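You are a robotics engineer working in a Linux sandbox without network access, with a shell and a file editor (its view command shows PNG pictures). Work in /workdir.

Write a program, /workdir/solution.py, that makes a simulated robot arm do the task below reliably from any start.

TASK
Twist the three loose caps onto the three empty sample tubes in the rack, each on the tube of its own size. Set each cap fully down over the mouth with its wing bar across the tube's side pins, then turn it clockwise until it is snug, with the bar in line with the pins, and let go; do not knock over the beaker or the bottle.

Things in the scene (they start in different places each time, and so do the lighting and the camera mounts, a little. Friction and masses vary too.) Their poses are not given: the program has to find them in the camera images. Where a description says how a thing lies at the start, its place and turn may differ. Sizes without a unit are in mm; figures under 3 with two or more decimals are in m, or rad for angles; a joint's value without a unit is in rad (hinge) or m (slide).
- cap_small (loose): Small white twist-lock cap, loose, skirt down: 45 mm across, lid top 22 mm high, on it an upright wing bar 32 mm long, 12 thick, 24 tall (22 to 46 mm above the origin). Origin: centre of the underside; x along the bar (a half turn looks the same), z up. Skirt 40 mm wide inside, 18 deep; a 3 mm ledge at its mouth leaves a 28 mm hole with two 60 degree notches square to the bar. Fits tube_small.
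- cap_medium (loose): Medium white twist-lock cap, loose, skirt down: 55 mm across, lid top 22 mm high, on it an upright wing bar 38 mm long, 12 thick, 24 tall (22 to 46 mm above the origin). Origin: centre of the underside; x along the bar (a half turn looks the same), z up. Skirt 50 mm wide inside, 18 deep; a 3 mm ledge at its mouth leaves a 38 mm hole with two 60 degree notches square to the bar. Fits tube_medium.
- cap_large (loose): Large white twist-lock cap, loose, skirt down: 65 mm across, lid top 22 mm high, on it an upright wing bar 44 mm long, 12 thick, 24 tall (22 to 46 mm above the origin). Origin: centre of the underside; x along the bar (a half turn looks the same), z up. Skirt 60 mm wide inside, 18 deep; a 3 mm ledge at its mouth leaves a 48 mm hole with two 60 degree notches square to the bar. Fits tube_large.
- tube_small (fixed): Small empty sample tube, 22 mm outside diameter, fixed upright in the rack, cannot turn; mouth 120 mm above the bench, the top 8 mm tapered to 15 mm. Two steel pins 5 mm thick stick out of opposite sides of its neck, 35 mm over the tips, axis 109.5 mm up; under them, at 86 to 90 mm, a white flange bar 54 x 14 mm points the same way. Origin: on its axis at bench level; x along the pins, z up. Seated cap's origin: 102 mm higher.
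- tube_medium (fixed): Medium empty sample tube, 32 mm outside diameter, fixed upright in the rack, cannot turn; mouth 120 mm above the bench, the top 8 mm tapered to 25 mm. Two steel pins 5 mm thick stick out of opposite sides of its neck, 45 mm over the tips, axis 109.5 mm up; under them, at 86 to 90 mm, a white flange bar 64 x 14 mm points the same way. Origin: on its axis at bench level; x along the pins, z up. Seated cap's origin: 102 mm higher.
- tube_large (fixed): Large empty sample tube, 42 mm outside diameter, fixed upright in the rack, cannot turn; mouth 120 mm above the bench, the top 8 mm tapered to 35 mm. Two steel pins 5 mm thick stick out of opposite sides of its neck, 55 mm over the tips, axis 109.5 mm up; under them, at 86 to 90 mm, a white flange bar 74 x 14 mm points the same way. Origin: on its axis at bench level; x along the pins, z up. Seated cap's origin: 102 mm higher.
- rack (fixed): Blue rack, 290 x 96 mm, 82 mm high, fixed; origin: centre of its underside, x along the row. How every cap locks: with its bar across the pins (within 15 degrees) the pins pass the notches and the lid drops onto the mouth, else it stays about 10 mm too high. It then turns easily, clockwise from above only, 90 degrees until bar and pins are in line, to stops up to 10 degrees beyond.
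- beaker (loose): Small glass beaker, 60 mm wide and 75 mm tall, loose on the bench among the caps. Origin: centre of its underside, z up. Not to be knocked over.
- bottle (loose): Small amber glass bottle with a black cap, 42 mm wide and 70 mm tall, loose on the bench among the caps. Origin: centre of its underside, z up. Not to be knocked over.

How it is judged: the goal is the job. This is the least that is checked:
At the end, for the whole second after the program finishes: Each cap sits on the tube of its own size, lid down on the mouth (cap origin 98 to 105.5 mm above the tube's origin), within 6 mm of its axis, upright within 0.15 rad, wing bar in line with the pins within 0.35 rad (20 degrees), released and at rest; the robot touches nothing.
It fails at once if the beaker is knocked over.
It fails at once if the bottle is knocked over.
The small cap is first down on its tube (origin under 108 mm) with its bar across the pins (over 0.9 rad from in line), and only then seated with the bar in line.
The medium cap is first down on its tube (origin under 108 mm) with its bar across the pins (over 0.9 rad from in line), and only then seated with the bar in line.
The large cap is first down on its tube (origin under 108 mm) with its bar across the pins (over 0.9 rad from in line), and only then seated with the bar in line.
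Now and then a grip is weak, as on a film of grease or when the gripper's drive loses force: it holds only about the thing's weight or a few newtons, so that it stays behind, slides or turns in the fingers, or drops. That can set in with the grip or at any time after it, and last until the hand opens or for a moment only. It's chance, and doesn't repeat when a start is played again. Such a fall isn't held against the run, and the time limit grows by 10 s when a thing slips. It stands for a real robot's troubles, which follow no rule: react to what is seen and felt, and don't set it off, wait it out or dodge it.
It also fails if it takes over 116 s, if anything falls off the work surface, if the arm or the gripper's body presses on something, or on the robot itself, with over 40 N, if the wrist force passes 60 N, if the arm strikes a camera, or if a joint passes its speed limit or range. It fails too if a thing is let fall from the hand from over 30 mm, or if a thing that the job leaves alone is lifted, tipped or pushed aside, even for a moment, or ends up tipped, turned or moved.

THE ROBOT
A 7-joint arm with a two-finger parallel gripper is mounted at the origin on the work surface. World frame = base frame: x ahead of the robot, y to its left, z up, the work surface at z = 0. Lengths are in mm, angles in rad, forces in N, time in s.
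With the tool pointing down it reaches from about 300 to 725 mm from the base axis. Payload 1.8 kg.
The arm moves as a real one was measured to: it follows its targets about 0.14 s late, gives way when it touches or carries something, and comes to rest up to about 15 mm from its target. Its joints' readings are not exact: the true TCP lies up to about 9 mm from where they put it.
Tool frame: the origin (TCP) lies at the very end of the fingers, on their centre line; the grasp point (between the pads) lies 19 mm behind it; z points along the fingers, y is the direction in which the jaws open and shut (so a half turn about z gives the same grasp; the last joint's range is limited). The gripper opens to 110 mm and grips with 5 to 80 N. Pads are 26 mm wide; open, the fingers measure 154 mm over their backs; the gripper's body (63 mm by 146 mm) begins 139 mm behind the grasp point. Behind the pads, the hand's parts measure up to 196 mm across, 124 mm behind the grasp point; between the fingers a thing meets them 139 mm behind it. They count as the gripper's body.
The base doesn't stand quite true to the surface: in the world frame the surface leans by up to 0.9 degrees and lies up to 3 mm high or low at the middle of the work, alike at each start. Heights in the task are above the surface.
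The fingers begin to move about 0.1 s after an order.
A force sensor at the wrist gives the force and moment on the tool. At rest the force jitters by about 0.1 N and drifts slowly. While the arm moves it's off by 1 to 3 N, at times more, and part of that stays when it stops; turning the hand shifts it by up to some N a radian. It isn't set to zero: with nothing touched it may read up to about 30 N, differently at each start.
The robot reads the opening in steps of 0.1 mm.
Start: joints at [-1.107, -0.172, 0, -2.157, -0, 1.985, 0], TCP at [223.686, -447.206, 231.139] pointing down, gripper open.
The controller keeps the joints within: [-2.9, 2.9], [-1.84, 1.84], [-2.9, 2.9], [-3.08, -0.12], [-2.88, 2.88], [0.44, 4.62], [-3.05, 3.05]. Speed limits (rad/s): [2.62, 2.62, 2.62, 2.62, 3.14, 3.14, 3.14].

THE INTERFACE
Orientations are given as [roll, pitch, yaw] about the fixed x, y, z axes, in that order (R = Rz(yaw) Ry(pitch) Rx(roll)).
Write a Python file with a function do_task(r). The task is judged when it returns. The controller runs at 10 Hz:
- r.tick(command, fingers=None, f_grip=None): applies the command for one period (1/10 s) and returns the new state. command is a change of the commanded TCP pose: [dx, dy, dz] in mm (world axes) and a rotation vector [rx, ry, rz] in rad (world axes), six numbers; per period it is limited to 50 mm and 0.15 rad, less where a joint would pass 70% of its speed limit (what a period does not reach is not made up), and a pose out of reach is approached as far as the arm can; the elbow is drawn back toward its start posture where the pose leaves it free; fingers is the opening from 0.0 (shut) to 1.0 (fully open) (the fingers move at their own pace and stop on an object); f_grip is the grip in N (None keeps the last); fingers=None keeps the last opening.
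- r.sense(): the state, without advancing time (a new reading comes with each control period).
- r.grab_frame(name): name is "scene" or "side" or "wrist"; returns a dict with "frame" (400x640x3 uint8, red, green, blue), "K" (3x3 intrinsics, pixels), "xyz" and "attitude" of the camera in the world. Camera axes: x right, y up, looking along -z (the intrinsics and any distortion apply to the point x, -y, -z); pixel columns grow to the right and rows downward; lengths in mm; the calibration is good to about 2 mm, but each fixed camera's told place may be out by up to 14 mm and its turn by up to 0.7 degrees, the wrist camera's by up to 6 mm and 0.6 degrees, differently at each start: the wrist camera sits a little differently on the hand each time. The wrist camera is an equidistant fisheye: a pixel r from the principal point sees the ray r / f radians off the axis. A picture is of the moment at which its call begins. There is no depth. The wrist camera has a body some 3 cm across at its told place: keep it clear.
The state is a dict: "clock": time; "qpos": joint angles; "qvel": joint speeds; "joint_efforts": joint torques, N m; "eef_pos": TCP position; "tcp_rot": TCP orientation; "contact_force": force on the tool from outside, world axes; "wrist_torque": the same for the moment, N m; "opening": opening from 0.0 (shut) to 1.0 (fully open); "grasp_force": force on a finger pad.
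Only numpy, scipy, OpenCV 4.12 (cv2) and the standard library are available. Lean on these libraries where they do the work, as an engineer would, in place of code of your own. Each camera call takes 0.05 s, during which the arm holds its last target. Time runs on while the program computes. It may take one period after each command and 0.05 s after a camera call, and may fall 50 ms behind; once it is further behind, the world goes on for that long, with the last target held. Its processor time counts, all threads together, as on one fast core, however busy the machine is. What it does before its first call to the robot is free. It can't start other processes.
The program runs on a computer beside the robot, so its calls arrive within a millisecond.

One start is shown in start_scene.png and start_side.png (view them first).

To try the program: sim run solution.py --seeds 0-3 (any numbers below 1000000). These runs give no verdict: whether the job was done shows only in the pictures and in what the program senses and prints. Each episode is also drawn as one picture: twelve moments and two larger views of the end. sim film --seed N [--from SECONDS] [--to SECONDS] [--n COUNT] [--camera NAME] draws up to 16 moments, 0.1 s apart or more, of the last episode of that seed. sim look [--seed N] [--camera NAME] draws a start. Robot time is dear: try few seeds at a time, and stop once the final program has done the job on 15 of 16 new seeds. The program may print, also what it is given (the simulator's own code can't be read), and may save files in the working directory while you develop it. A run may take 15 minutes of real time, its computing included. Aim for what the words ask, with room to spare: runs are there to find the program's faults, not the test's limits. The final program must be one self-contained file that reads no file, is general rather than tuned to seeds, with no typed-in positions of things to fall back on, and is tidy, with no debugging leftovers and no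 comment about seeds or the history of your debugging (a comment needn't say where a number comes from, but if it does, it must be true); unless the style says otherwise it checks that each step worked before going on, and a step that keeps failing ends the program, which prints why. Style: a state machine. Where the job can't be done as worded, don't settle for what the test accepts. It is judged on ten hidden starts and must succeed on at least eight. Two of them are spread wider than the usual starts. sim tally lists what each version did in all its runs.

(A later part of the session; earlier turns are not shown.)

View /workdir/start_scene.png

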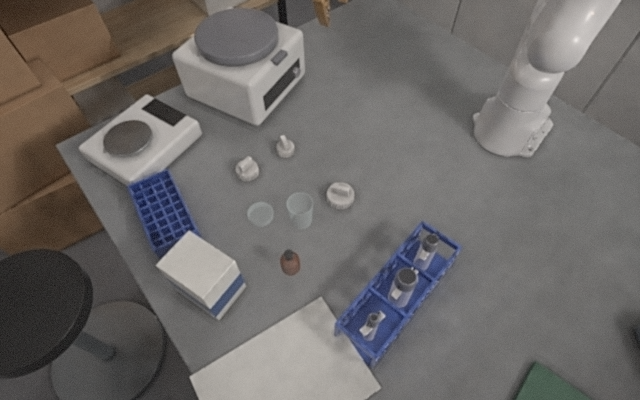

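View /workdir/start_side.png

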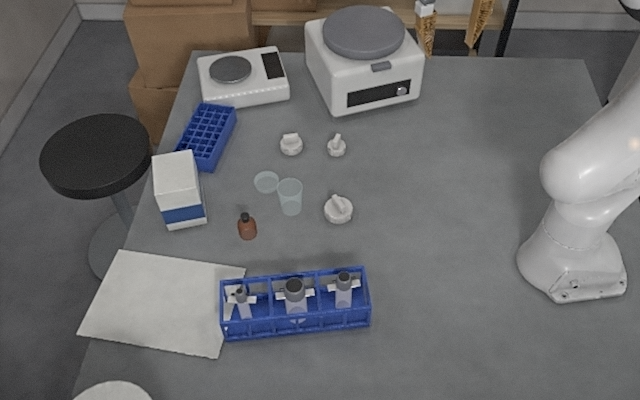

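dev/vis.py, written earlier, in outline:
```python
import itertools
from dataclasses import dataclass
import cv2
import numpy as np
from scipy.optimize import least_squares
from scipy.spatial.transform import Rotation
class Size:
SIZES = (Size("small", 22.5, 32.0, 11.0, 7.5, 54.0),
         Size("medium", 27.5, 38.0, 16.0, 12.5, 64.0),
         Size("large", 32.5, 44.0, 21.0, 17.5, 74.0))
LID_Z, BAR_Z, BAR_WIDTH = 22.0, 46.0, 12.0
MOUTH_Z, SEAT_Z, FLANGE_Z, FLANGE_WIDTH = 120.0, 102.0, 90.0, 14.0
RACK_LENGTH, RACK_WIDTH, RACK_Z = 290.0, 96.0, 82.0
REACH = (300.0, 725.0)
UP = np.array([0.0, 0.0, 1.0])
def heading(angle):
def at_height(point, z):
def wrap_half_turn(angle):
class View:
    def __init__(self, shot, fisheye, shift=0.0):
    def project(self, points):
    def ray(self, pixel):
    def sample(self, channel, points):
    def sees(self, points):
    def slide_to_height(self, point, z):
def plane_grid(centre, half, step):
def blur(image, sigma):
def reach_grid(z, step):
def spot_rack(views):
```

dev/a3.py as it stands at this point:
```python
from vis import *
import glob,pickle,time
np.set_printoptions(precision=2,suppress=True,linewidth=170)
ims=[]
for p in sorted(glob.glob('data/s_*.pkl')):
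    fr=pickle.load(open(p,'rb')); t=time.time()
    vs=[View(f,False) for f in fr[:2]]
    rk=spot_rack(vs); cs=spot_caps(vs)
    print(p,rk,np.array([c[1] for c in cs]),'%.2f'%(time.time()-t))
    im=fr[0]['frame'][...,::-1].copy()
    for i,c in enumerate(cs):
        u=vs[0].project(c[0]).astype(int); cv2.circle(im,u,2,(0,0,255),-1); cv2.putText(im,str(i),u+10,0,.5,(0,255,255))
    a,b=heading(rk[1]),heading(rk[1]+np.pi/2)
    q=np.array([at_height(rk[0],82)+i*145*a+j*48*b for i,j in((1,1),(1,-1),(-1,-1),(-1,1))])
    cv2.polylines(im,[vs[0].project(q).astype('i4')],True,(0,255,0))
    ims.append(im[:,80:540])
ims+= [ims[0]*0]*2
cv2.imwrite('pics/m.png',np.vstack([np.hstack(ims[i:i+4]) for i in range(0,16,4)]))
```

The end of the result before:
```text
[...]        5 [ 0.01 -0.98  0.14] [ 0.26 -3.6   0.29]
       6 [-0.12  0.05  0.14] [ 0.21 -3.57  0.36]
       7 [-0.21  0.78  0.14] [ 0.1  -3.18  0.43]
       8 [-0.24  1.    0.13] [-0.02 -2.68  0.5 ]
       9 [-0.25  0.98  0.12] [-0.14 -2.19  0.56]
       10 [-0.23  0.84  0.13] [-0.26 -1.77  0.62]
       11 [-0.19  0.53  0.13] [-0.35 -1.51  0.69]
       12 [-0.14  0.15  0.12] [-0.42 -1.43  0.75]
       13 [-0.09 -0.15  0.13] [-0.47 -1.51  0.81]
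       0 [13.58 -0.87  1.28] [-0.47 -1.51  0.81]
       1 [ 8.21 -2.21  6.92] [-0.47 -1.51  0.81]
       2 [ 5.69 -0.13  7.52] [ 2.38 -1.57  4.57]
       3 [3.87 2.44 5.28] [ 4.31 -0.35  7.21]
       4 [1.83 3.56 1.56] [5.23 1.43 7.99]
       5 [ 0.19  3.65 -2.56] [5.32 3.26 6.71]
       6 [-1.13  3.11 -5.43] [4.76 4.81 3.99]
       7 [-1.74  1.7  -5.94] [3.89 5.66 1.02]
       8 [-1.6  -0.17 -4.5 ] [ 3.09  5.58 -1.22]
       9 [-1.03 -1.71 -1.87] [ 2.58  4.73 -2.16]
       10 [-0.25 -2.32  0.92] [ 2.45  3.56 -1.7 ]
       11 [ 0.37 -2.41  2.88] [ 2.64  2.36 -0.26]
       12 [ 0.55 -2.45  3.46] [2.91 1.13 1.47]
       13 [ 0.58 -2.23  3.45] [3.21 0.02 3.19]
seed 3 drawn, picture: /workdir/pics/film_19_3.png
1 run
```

```bash
cd /workdir; cat > dev/a4.py <<'E'
import glob,pickle,cv2,numpy as np
rows=[]
for p in sorted(glob.glob('data/p3_*.pkl')):
    fr,log=pickle.load(open(p,'rb')); g={f['tag']:f for f in fr}
    rows.append(np.hstack([g['survey']['frame'][:300,120:520],g['rack']['frame'][:300,220:440],g['tube']['frame'][:300,200:440],g['cap0']['frame'][:300,240:420],g['cap1']['frame'][:300,240:420],g['pre']['frame'][:300,240:420]]))
cv2.imwrite('pics/m.png',cv2.resize(np.vstack(rows)[...,::-1],None,fx=1.35,fy=1.35,interpolation=cv2.INTER_CUBIC))
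E
python3 dev/a4.py
```

View /workdir/pics/m.png

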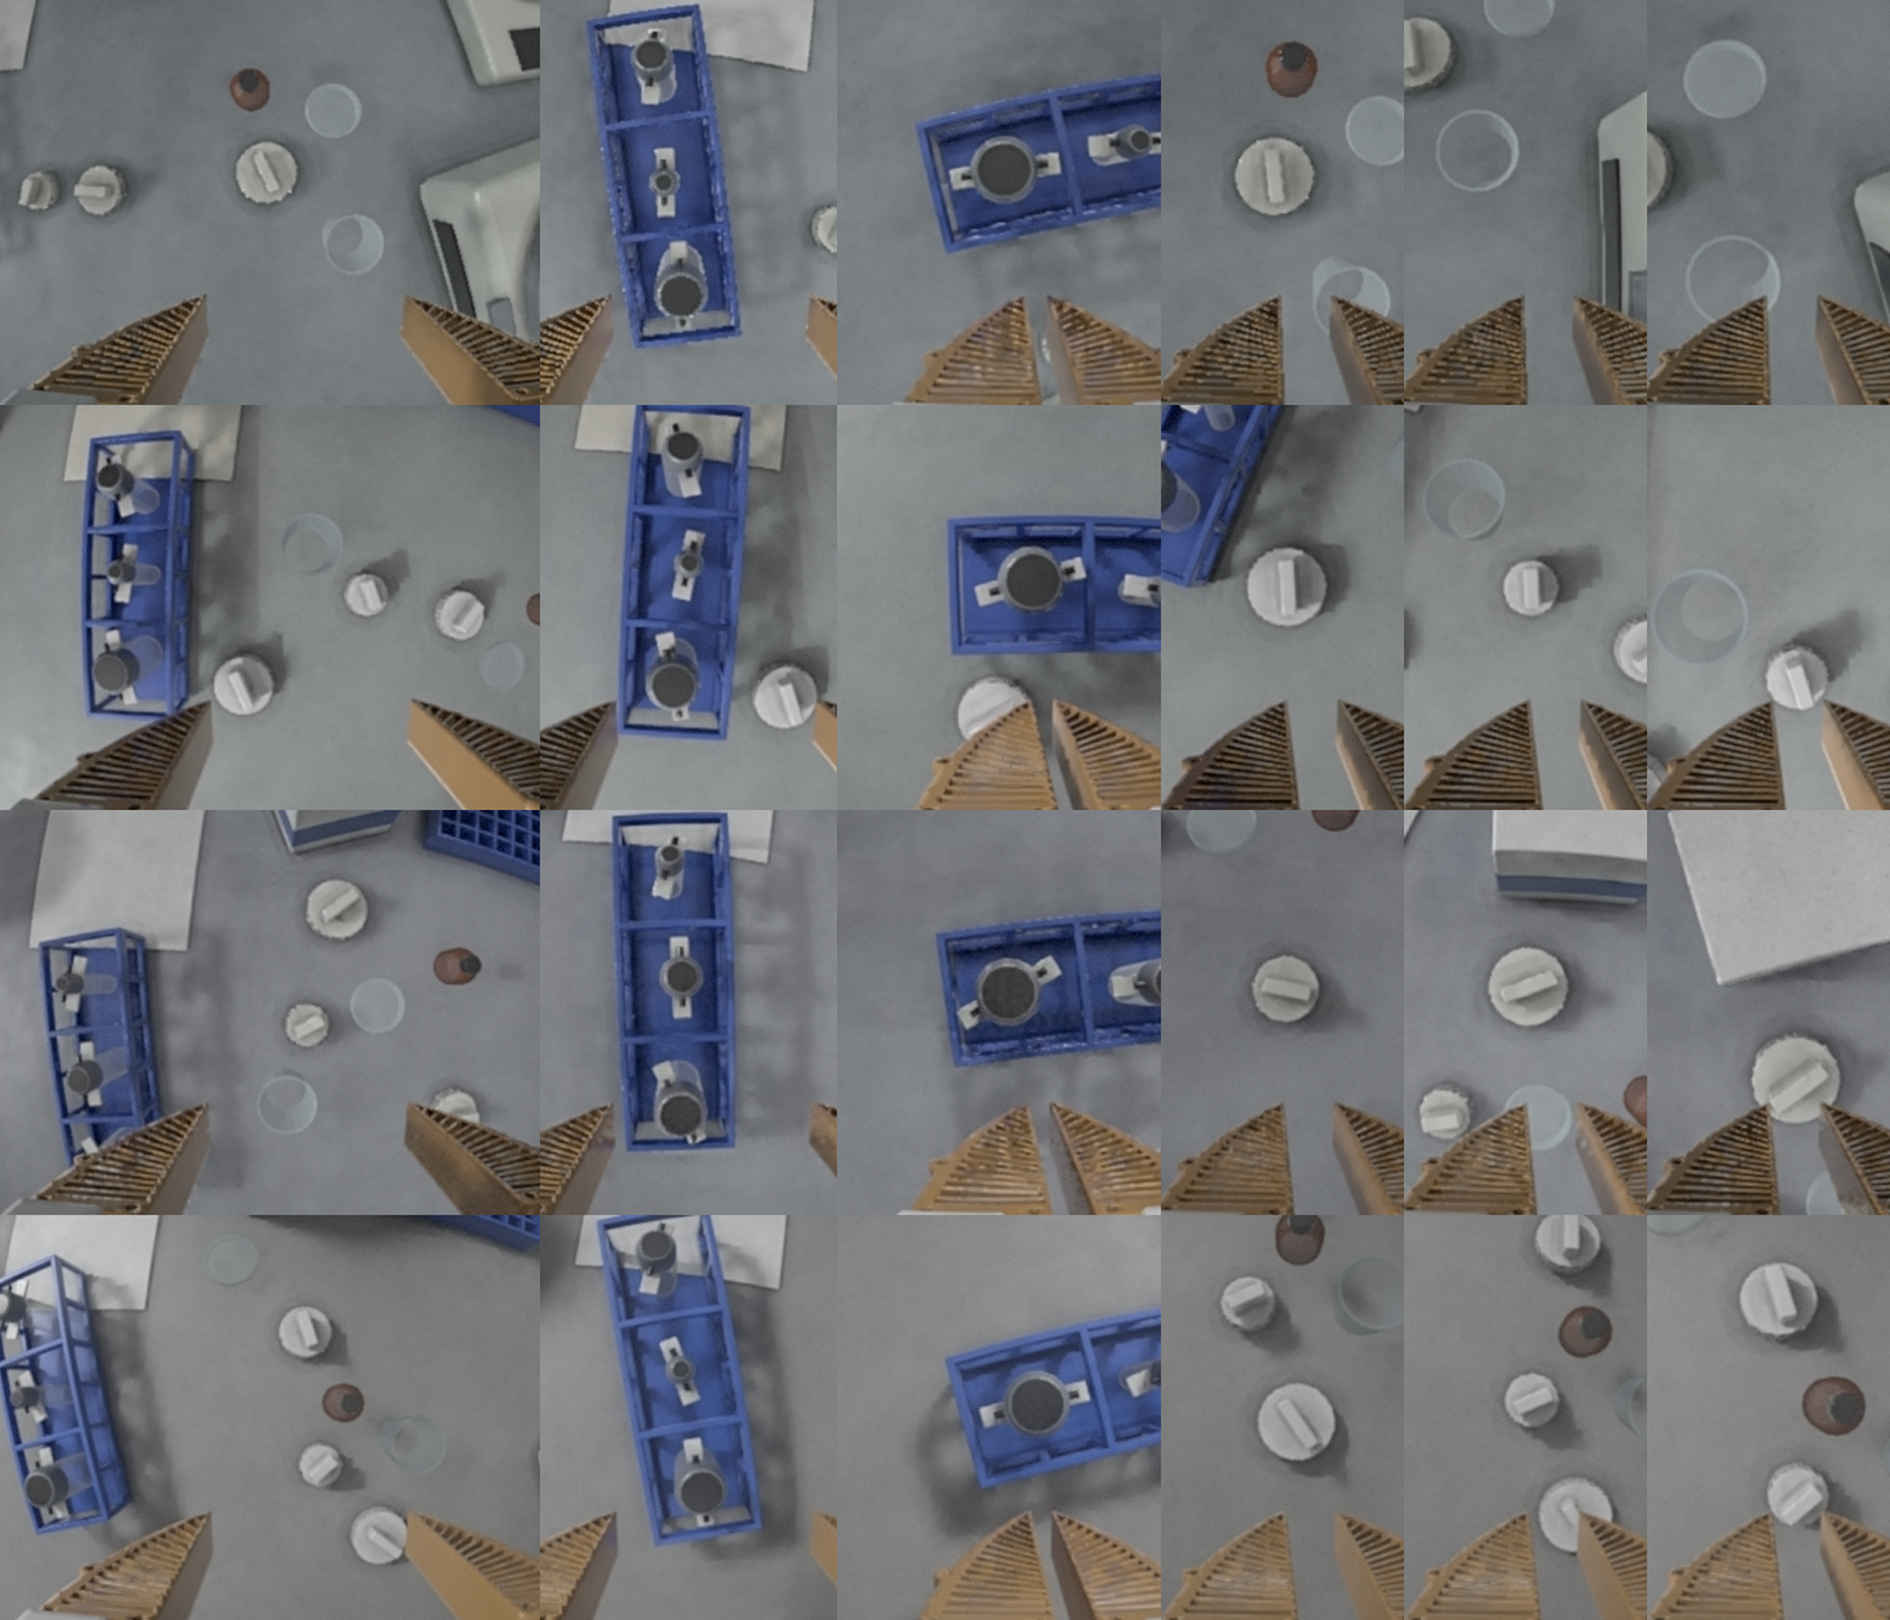

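```bash
cd /workdir; cat > dev/vis2.py <<'E'
from vis import *
FINGER_CORNER = 8.0
FULL_OPENING = 110.0

def camera_shift(view, tcp, tool, opening):
    """Where the wrist camera really sits, less its told place, in tool axes; from the fingertips."""
    zoom, half = 4, 20
    rays, corners = [], []
    for side in (-1, 1):
        corner = tcp + tool @ [FINGER_CORNER, side * opening / 2, 0.0]
        left, top = np.round(view.project(corner)).astype(int) - half
        patch = blur(view.orange[top:top + 2 * half, left:left + 2 * half], 0.6)
        patch = cv2.resize(patch, None, fx=zoom, fy=zoom, interpolation=cv2.INTER_CUBIC)
        bench, finger = np.percentile(patch, [30, 95])
        if finger - bench < 0.08:
            return None
        count, labels, stats, _ = cv2.connectedComponentsWithStats((patch > 0.6 * bench + 0.4 * finger).astype(np.uint8))
        rows, cols = np.nonzero(labels == 1 + stats[1:, cv2.CC_STAT_AREA].argmax())
        outmost = np.argsort(rows + 0.6 * side * cols)[:12]
        pixel = (np.array([cols[outmost].mean(), rows[outmost].mean()]) + 0.5) / zoom - 0.5 + [left, top]
        rays.append(view.ray(pixel))
        corners.append(corner)
    across = [np.eye(3) - np.outer(ray, ray) for ray in rays]
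    camera = np.linalg.solve(sum(across), sum(a @ corner for a, corner in zip(across, corners)))
    return tool.T @ (camera - view.pos)


def find_edges(view, channel, points, normals, reach):
    """Steepest fall of a channel along each normal: its place and size. Fingers give size 0."""
    step = 0.25
    offsets = np.arange(-reach - 1, reach + 1 + step / 2, step)
    lines = points[:, None] + offsets[:, None] * normals[:, None]
    profile = view.sample(channel, lines)
    fall = profile[:, :-8] - profile[:, 8:]
    peak = fall.argmax(1)
    near = np.abs(np.arange(fall.shape[1]) - peak[:, None]) <= 4
    weight = np.maximum(fall - 0.6 * fall.max(1, keepdims=True), 0) * near + 1e-9
    offset = weight @ offsets[4:-4] / weight.sum(1)
    clear = (view.sample(view.orange, lines).max(1) < 0.09) & view.sees(points)
    return points + offset[:, None] * normals, fall.max(1) * clear, clear


@dataclass
class Circle:
    centre: np.ndarray
    radius: float
    support: float
    contrast: float


def search_circle(view, channel, guess, radii, reach):
    """Best centre and score, for each radius, of a disc that is high in the channel."""
    step = 1.0
    patch = plane_grid(guess, reach + max(radii) + 2, step)
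    image = blur(view.sample(channel, patch), 0.8)
    slope = np.array(np.gradient(image))
    slope /= np.hypot(*slope) + 0.02
    rim = plane_grid(np.zeros(3), max(radii) + 2, step)
    distance = np.linalg.norm(rim, axis=-1) + 1e-6
    margin = len(rim) // 2
    found = []
    for radius in radii:
        ring = np.exp(-0.5 * ((distance - radius) / 0.8) ** 2)
        score = sum(cv2.matchTemplate(slope[axis], np.float32(-ring / ring.sum() * rim[..., 1 - axis] / distance), cv2.TM_CCORR) for axis in (0, 1))
        row, col = np.unravel_index(score.argmax(), score.shape)
        found.append((score.max(), patch[row + margin, col + margin], radius))
    return found


def fit_circle(view, channel, centre, radius, reaches=(2.5, 1.5), free_radius=True):
    """Refine a level circle on the outward falling edge of a channel."""
    normals = heading(np.linspace(0, 2 * np.pi, 72, endpoint=False))
    for reach in reaches:
        edge, fall, clear = find_edges(view, channel, centre + radius * normals, normals, reach)
        strong = fall > 0.03
        if strong.sum() < 12:
            return Circle(centre, radius, 0.0, 0.0)
        def miss(p):
            return np.hypot(*(edge[strong, :2] - p[:2]).T) - (p[2] if free_radius else radius)
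        fit = least_squares(miss, [*centre[:2], radius], loss="cauchy", f_scale=0.4, xtol=1e-5, ftol=1e-4)
        centre, radius = at_height(fit.x, centre[2]), fit.x[2]
    return Circle(centre, radius, np.sum(np.abs(fit.fun) < 0.8) / clear.sum(), np.median(fall[clear]))


def bar_heading(view, channel, centre, stations, width, gap, limit):
    """Heading (to a half turn) and contrast of a bar through centre that is high in the channel."""
    angles = np.radians(np.arange(180.0))
    along, across = heading(angles)[:, None], heading(angles + np.pi / 2)[:, None]
    spine = centre + np.concatenate([stations, -stations])[:, None] * along
    score = 0
    for side in (-1, 1):
        inside = view.sample(channel, spine + side * (width / 2 - gap) * across)
        outside = view.sample(channel, spine + side * (width / 2 + gap) * across)
        score = score + np.tanh((inside - outside) / limit).mean(1) / 2
    weight = np.maximum(score - 0.75 * score.max(), 0) * (np.abs(wrap_half_turn(angles - angles[score.argmax()])) < 0.3)
    return np.angle(weight @ np.exp(2j * angles)) / 2, score.max()


def fit_rack(view, centre, yaw):
    """Centre of the rack's top frame and its heading, from above; its size gives its height."""
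    long_side = np.linspace(-0.46, 0.46, 30) * RACK_LENGTH
    short_side = np.linspace(-0.42, 0.42, 20) * RACK_WIDTH
    outline, outward = [], []
    for sign in (-1, 1):
        outline += [(x, sign * RACK_WIDTH / 2, 0) for x in long_side] + [(sign * RACK_LENGTH / 2, y, 0) for y in short_side]
        outward += [(0, sign, 0)] * len(long_side) + [(sign, 0, 0)] * len(short_side)
    outline, outward = np.array(outline), np.array(outward)
    for reach in (22, 8, 3):
        turn = Rotation.from_euler("z", yaw).as_matrix()
        normals = outward @ turn.T
        edge, fall, clear = find_edges(view, view.blue, centre + outline @ turn.T, normals, reach)
        strong = fall > 0.04
        if strong.sum() < 40:
            return None
        def miss(p):
            seen = view.pos + (edge[strong] - view.pos) * (p[2] - view.pos[2]) / (centre[2] - view.pos[2])
            local = (seen - p[:3]) @ Rotation.from_euler("z", p[3]).as_matrix()
            return np.sum((local - outline[strong]) * outward[strong], 1)
        fit = least_squares(miss, [*centre, yaw], loss="cauchy", f_scale=reach / 5, x_scale=[1, 1, 1, 0.01], ftol=1e-4)
        centre, yaw = fit.x[:3], fit.x[3]
    return centre,yaw,np.mean(np.abs(fit.fun)<1)
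E
cat > dev/a5.py <<'E'
from vis2 import *
import glob,pickle,time
np.set_printoptions(precision=2,suppress=True,linewidth=170)
def sh(f):
    s=f['state']; return camera_shift(View(f,True),s['eef_pos'],Rotation.from_euler('xyz',s['tcp_rot']).as_matrix(),s['opening']*110)
S=[sh(pickle.load(open(p,'rb'))[2]) for p in sorted(glob.glob('data/s_*.pkl'))]
print(np.array(S),np.mean(S,0),np.std(S,0))
for p in sorted(glob.glob('data/p3_*.pkl')):
    fr,log=pickle.load(open(p,'rb')); g={f['tag']:f for f in fr}
    print(p,[sh(g[t]) for t in ('start','survey','rack')])
    S=sh(g['start'])
    V={t:View(f,True,Rotation.from_euler('xyz',f['state']['tcp_rot']).apply(S)) for t,f in g.items()}
    vs=[View(f,False) for f in fr[:2]]
    rc,ry=spot_rack(vs); t=time.time()
    c,y,sup=fit_rack(V['rack'],at_height(rc,82),ry); print(' rack',rc,ry,c,y,sup,time.time()-t)
    for tag,cells in (('rack',(-1,0,1)),('tube',(-1,))):
      for i in cells:
        v=V[tag]; t=time.time()
        F=search_circle(v,-v.light,c+38*UP+i*RACK_LENGTH/3*heading(y),[s.mouth_radius-1 for s in SIZES],12)
        k=int(np.argmax([f[0] for f in F])); C=fit_circle(v,-v.light,F[k][1],F[k][2],(1.5,1.0)); s=SIZES[k]
        h,q=bar_heading(v,-v.blue,C.centre-30*UP,np.linspace(s.tube_radius+3,s.flange_length/2-1,8),14,2,0.15)
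        print('  ',tag,i,np.array([f[0] for f in F]),C.centre,np.array([C.radius,C.support,C.contrast,np.degrees(h),q]),'loc',(C.centre-c)@heading(y),(C.centre-c)@heading(y+np.pi/2),'%.3f'%(time.time()-t))
    for sp,sc in spot_caps(vs,10):
        if abs((sp-c)@heading(y+np.pi/2))<60 and abs((sp-c)@heading(y))<200: continue
        for tag in ('survey','cap0','cap1','pre'):
            v=V[tag]
            if tag!='survey' and np.hypot(*(v.pos-sp)[:2])>100: continue
            t=time.time()
            F=max(search_circle(v,v.light,sp,np.arange(21,35,1.),25),key=lambda f:f[0]); C=fit_circle(v,v.light,F[1],F[2])
            s=min(SIZES,key=lambda s:abs(s.cap_radius-C.radius))
            h,q=bar_heading(v,v.light,C.centre+24*UP,np.linspace(1,s.bar_length/2-1,10),12,1.5,0.05)
            print('  ',sp,tag,C.centre,np.array([F[0],C.radius,C.support,C.contrast,np.degrees(h),q]),'%.3f'%(time.time()-t))
E
python3 dev/a5.py
```

```text
Traceback (most recent call last):
  File "/workdir/dev/a5.py", line 7, in <module>
    print(np.array(S),np.mean(S,0),np.std(S,0))
          ~~~~~~~~^^^
ValueError: setting an array element with a sequence. The requested array has an inhomogeneous shape after 1 dimensions. The detected shape was (14,) + inhomogeneous part.
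```

```bash
cd /workdir; cat > dev/a6.py <<'E'
from vis2 import *
import glob,pickle
ims=[]
for p in sorted(glob.glob('data/s_*.pkl')):
    f=pickle.load(open(p,'rb'))[2]; v=View(f,True)
    a=np.hstack([f['frame'][200:240,250:290,::-1],f['frame'][200:240,400:440,::-1]])
    o=np.hstack([v.orange[200:240,250:290],v.orange[200:240,400:440]]); print(np.percentile(o,[5,30,90,95,99]).round(3))
    ims.append(cv2.resize(np.vstack([a,np.dstack([np.clip(o*600+60,0,255).astype('u1')]*3)]),None,fx=4,fy=4,interpolation=cv2.INTER_CUBIC))
ims+=[ims[0]*0]
cv2.imwrite('pics/m.png',np.vstack([np.hstack(ims[i:i+5]) for i in range(0,15,5)]))
E
python3 dev/a6.py
```

View /workdir/pics/m.png

```text
[-0.023 -0.02   0.116  0.131  0.2  ]
[-0.008 -0.006  0.123  0.136  0.2  ]
[-0.003  0.     0.097  0.132  0.142]
[-0.017 -0.015  0.146  0.154  0.221]
[-0.02  -0.018  0.116  0.122  0.147]
[-0.014 -0.012  0.098  0.128  0.14 ]
[-0.017 -0.016  0.132  0.142  0.187]
[-0.009 -0.007  0.124  0.139  0.208]
[-0.008 -0.007  0.158  0.164  0.213]
[-0.016 -0.015  0.123  0.133  0.192]
[0.    0.002 0.103 0.127 0.14 ]
[-0.006 -0.005  0.116  0.14   0.149]
[-0.011 -0.01   0.113  0.14   0.204]
[-0.012 -0.01   0.116  0.144  0.213]
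```

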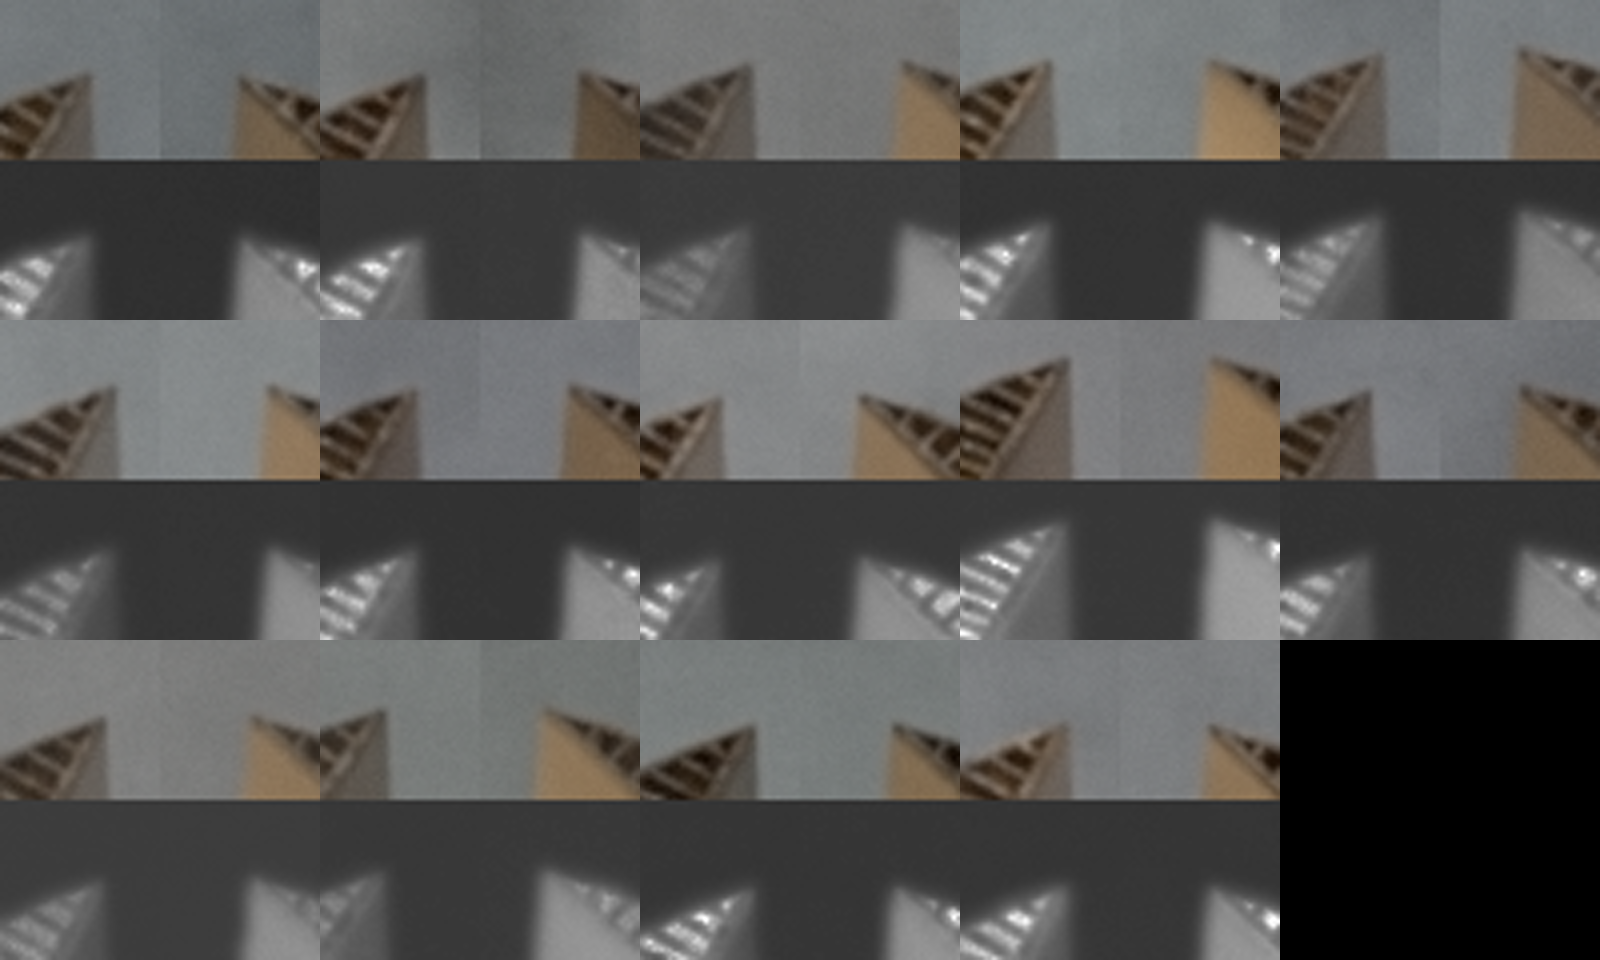

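```bash
cd /workdir; python3 - <<'E'
s=open('dev/vis2.py').read()
a=s.index("        patch = blur(view.orange"); b=s.index("        rows, cols")
s=s[:a]+'''        window = np.s_[top:top + 2 * half, left:left + 2 * half]
        orange, light = view.orange[window], view.light[window]
        unlike_bench = (orange - np.median(orange[:6])) / 0.06 + np.maximum(np.median(light[:6]) - light, 0) / 0.3
        mask = cv2.resize(unlike_bench, None, fx=zoom, fy=zoom, interpolation=cv2.INTER_CUBIC) > 1
        if not 0.03 < mask.mean() < 0.6:
            return None
        _, labels, stats, _ = cv2.connectedComponentsWithStats(mask.astype(np.uint8))
'''+s[b:]
open('dev/vis2.py','w').write(s)
E
python3 dev/a5.py
```

```text
[[-3.07  1.79  4.03]
 [-4.25 -1.29  6.93]
 [-5.74 -2.26  5.75]
 [-6.6   1.04  6.96]
 [-6.31  0.38 -1.  ]
 [-5.37 -3.14  6.54]
 [-4.74  0.3   5.09]
 [-1.56  4.38 -0.5 ]
 [-9.36 -1.37  0.77]
 [-4.6   1.67  4.53]
 [-2.62 -0.8   3.95]
 [-5.02  5.75  7.23]
 [-0.32 -2.19  1.19]
 [-0.79 -1.    2.41]] [-4.31  0.23  3.85] [2.37 2.44 2.73]
data/p3_10e72.pkl [array([-3.07,  1.79,  4.03]), array([-3.71,  1.45,  5.21]), array([-3.31,  1.48,  5.36])]
 rack [548.5 174.   41. ] 0.14189705117348872 [547.79 186.5   74.69] 0.1411030280351669 0.78 0.027544498443603516
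   rack -1 [0.39 0.41 0.75] [452.38 171.72 112.69] [15.75  1.    0.47  4.02  0.34] loc -96.5432085245466 -1.2211795920863537 0.016
   rack 0 [0.63 0.32 0.21] [539.45 185.36 112.69] [5.53 1.   0.48 1.05 0.94] loc -8.416881033740156 0.04262244781186543 0.015
   rack 1 [0.38 0.79 0.29] [638.29 195.66 112.69] [11.08  1.    0.47 -5.63  0.35] loc 90.88175390659123 -3.6553032285245446 0.012
   tube -1 [0.34 0.34 0.79] [460.02 167.23 112.69] [15.97  1.    0.47  4.13  0.96] loc -89.60977335763745 -6.740175798522432 0.011
   [ 504.5 -268.    22. ] survey [ 504.92 -270.01   22.  ] [ 0.81 32.59  0.94  0.34 24.26  0.97] 0.041
   [ 504.5 -268.    22. ] cap0 [ 505.8  -270.45   22.  ] [ 0.84 32.34  0.96  0.41 25.16  0.95] 0.038
   [ 424.5 -388.    22. ] survey [ 425.3  -365.62   22.  ] [  0.53  34.04   0.82   0.09 -75.69   0.13] 0.038
   [ 424.5 -388.    22. ] cap1 [ 448.71 -408.39   22.  ] [ 0.2  28.88  0.26  0.03 19.09  0.24] 0.039
   [ 424.5 -388.    22. ] pre [ 396.76 -395.75   22.  ] [ 0.27 21.61  0.28  0.02 -5.63  0.22] 0.031
   [492.5 -84.   22. ] survey [494.23 -78.79  22.  ] [ 0.76 27.41  0.85  0.27 81.98  0.99] 0.036
   [ 576.5 -352.    22. ] survey [ 572.87 -342.8    22.  ] [ 0.69 30.68  0.99  0.13 85.13  0.12] 0.038
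   [ 576.5 -352.    22. ] pre [ 572.33 -344.12   22.  ] [  0.73  30.4    1.     0.19 -16.25   0.06] 0.035
   [496.5   0.   22. ] survey [499.91   5.64  22.  ] [  0.66  22.31   0.72   0.19 -23.77   1.  ] 0.039
   [ 436.5 -344.    22. ] survey [ 425.3  -365.62   22.  ] [  0.53  34.04   0.82   0.09 -75.69   0.13] 0.032
   [ 436.5 -344.    22. ] cap0 [ 437.97 -348.75   22.  ] [ 0.26 20.47  0.43  0.05 79.25  0.26] 0.036
   [ 436.5 -344.    22. ] cap1 [ 435.74 -352.48   22.  ] [ 0.59 34.79  1.    0.17 25.04  0.08] 0.033
   [ 436.5 -344.    22. ] pre [ 413.77 -342.32   22.  ] [  0.27  24.23   0.32   0.02 -10.47   0.19] 0.034
data/p3_2f47b.pkl [array([-4.25, -1.29,  6.93]), array([-4.35, -1.09,  8.23]), array([-5.19, -1.34,  9.89])]
 rack [545.5 141.   41. ] -0.049958372046850386 [558.93 144.85  79.28] -0.05813006347196277 0.896551724137931 0.0178680419921875
   rack -1 [0.35 0.38 0.61] [463.42 151.68 117.28] [15.58  1.    0.37 13.01  0.58] loc -95.74153492701146 1.2618238801261306 0.013
   rack 0 [0.62 0.4  0.23] [555.52 140.14 117.28] [  5.55   1.     0.38 -12.07   0.95] loc -3.1249836544033656 -4.908207451527858 0.012
   rack 1 [0.43 0.82 0.45] [644.9  145.22 117.28] [10.96  1.    0.58 12.99  0.31] loc 85.80494403586702 5.359994433030746 0.009
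   tube -1 [0.36 0.36 0.65] [469.89 146.45 117.28] [15.64  1.    0.51 11.19  0.98] loc -88.98192398257501 -3.5760853360821208 0.011
   [424.5  48.   22. ] survey [429.3   37.39  22.  ] [ 0.81 32.62  0.93  0.25 20.86  0.93] 0.041
   [424.5  48.   22. ] cap0 [429.02  36.17  22.  ] [ 0.84 32.65  1.    0.41 21.38  0.96] 0.041
   [528.5 -96.   22. ] survey [528.1  -99.77  22.  ] [ 0.77 22.78  0.82  0.23 22.79  0.92] 0.037
   [528.5 -96.   22. ] cap1 [ 528.3 -103.6   22. ] [ 0.8  22.6   1.    0.33 19.28  0.93] 0.031
   [528.5 -96.   22. ] pre [ 528.67 -101.44   22.  ] [ 0.76 22.54  0.79  0.29 18.4   0.96] 0.034
   [ 504.5 -204.    22. ] survey [ 507.2  -213.84   22.  ] [  0.75  27.73   0.74   0.22 -41.23   0.92] 0.040
   [696.5 236.   22. ] survey [697.05 226.34  22.  ] [ 0.42 20.43  0.46  0.14 -5.88  0.5 ] 0.040
   [ 528.5 -244.    22. ] survey [ 511.16 -217.63   22.  ] [  0.38  23.75   0.39   0.13 -44.77   0.88] 0.039
   [ 452.5 -280.    22. ] survey [ 447.03 -275.86   22.  ] [  0.4   29.58   0.67   0.04 -24.24   0.14] 0.038
   [  92.5 -288.    22. ] survey [  98.08 -289.43   22.  ] [ 0.15 21.91  0.24  0.02 59.39  0.03] 0.040
data/p3_60ab9.pkl [array([-4.74,  0.3 ,  5.09]), array([-5.  ,  0.25,  5.44]), array([-4.56,  0.24,  5.58])]
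 rack [527.5 135.   41. ] 0.04612111477831826 [534.27 138.2   79.75] 0.04335436237056773 0.99 0.019983530044555664
   rack -1 [0.44 0.4  0.68] [432.31 132.7  117.75] [15.5   1.    0.48 25.69  0.59] loc -102.09893094876794 -1.0673295890455001 0.013
   rack 0 [0.47 0.75 0.17] [536.37 133.19 117.75] [10.61  1.    0.43  3.2   0.95] loc 1.8852167105349018 -5.089483684921766 0.011
   rack 1 [0.74 0.38 0.21] [629.02 142.99 117.75] [  5.83   1.     0.49 -17.64   0.47] loc 94.86455864461969 0.680429761771705 0.011
   tube -1 [0.45 0.36 0.68] [438.41 127.23 117.75] [15.65  1.    0.52 26.16  0.95] loc -96.24099115706103 -6.803747054557952 0.010
   [ 468.5 -264.    22. ] survey [ 467.54 -266.23   22.  ] [  0.43  28.87   0.69   0.17 -52.37   0.25] 0.042
   [ 468.5 -264.    22. ] cap0 [ 467.54 -273.15   22.  ] [  0.84  27.51   0.97   0.37 -83.02   0.94] 0.037
   [ 700.5 -116.    22. ] survey [ 701.62 -121.42   22.  ] [  0.81  33.14   0.85   0.28 -51.35   0.99] 0.039
   [ 700.5 -116.    22. ] cap1 [ 702.24 -124.5    22.  ] [  0.83  32.64   0.97   0.38 -51.65   0.96] 0.038
   [ 700.5 -116.    22. ] pre [ 701.8  -122.35   22.  ] [  0.76  32.49   0.88   0.36 -51.68   0.99] 0.038
   [576.5 -84.   22. ] survey [574.12 -86.54  22.  ] [  0.78  22.91   0.92   0.25 -63.48   0.95] 0.037
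   [704.5 232.   22. ] survey [710.11 219.93  22.  ] [ 0.37 22.54  0.29  0.03 -4.4   0.44] 0.038
   [ 596.5 -172.    22. ] survey [ 595.37 -164.62   22.  ] [ 0.62 30.56  0.97  0.1  83.63  0.09] 0.028
   [492.5 -80.   22. ] survey [485.13 -63.53  22.  ] [ 0.54 33.94  0.93  0.07 45.25  0.15] 0.023
   [504.5 -36.   22. ] survey [485.13 -63.55  22.  ] [ 0.35 33.94  0.9   0.07 45.17  0.16] 0.023
data/p3_e0f4a.pkl [array([-2.62, -0.8 ,  3.95]), array([  2.07,   1.59, -10.72]), array([-2.33, -0.98,  4.03])]
 rack [551.5 147.   41. ] 0.18822150662341297 [568.47 146.3   82.31] 0.18302905343141856 0.9390243902439024 0.015148639678955078
   rack -1 [0.39 0.4  0.67] [474.73 129.72 120.31] [15.46  1.    0.34 10.89  0.41] loc -95.18651539124419 0.7594795349895523 0.011
   rack 0 [0.5  0.38 0.33] [566.32 146.54 120.31] [ 5.49  1.    0.33 21.1   0.93] loc -2.0654536087395114 0.6327651741998227 0.011
   rack 1 [0.44 0.69 0.72] [656.48 165.15 120.31] [16.06  0.89  0.33 82.97  0.35] loc 89.9717852124757 2.5166081398212157 0.010
   tube -1 [0.36 0.39 0.56] [479.98 124.01 120.31] [15.44  1.    0.43 10.5   0.96] loc -91.06040236180877 -5.806996874177539 0.011
   [ 404.5 -208.    22. ] survey [ 392.18 -223.2    22.  ] [ 0.72 32.57  0.7   0.21 52.29  0.98] 0.034
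   [ 404.5 -208.    22. ] cap0 [ 389.78 -228.78   22.  ] [ 0.85 32.48  1.    0.34 53.11  0.88] 0.034
   [ 404.5 -208.    22. ] cap1 [ 392.9  -224.91   22.  ] [ 0.65 33.62  0.66  0.28 55.31  0.68] 0.040
   [ 484.5 -140.    22. ] survey [ 478.08 -151.69   22.  ] [  0.76  23.11   0.81   0.2  -47.59   0.94] 0.039
   [ 484.5 -140.    22. ] cap1 [ 476.31 -155.44   22.  ] [  0.8   22.55   1.     0.3  -47.28   0.93] 0.038
   [ 484.5 -140.    22. ] pre [ 477.   -152.98   22.  ] [  0.67  22.5    0.72   0.25 -46.82   0.9 ] 0.042
   [ 628.5 -128.    22. ] survey [ 624.2 -136.9   22. ] [ 0.82 28.01  0.94  0.24 17.41  0.96] 0.038
   [ 628.5 -128.    22. ] pre [ 623.52 -137.83   22.  ] [ 0.82 27.69  0.96  0.32 17.13  0.97] 0.038
   [696.5  60.   22. ] survey [686.49  70.99  22.  ] [  0.35  35.72   0.33   0.08 -80.29   0.21] 0.042
   [ 392.5 -252.    22. ] survey [ 391.92 -223.72   22.  ] [ 0.38 32.51  0.88  0.2  52.11  0.98] 0.039
   [ 392.5 -252.    22. ] cap0 [ 389.78 -228.78   22.  ] [ 0.85 32.48  1.    0.34 53.11  0.88] 0.035
   [700.5 236.   22. ] survey [711.1  247.69  22.  ] [ 0.48 21.16  0.47  0.17 28.05  0.47] 0.039
   [ 496.5 -184.    22. ] survey [ 506.04 -192.68   22.  ] [ 0.3  22.64  0.31  0.03 71.4   0.13] 0.037
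   [ 496.5 -184.    22. ] cap0 [ 475.59 -157.19   22.  ] [  0.68  22.44   0.86   0.25 -46.22   0.92] 0.032
   [ 496.5 -184.    22. ] cap1 [ 476.28 -155.63   22.  ] [  0.33  22.43   1.     0.29 -47.2    0.93] 0.035
   [ 496.5 -184.    22. ] pre [ 505.61 -192.74   22.  ] [ 0.3  22.03  0.29  0.03 58.61  0.15] 0.039
   [ 656.5 -164.    22. ] survey [ 630.17 -136.29   22.  ] [ 0.31 22.64  0.43  0.16 18.86  0.83] 0.032
```

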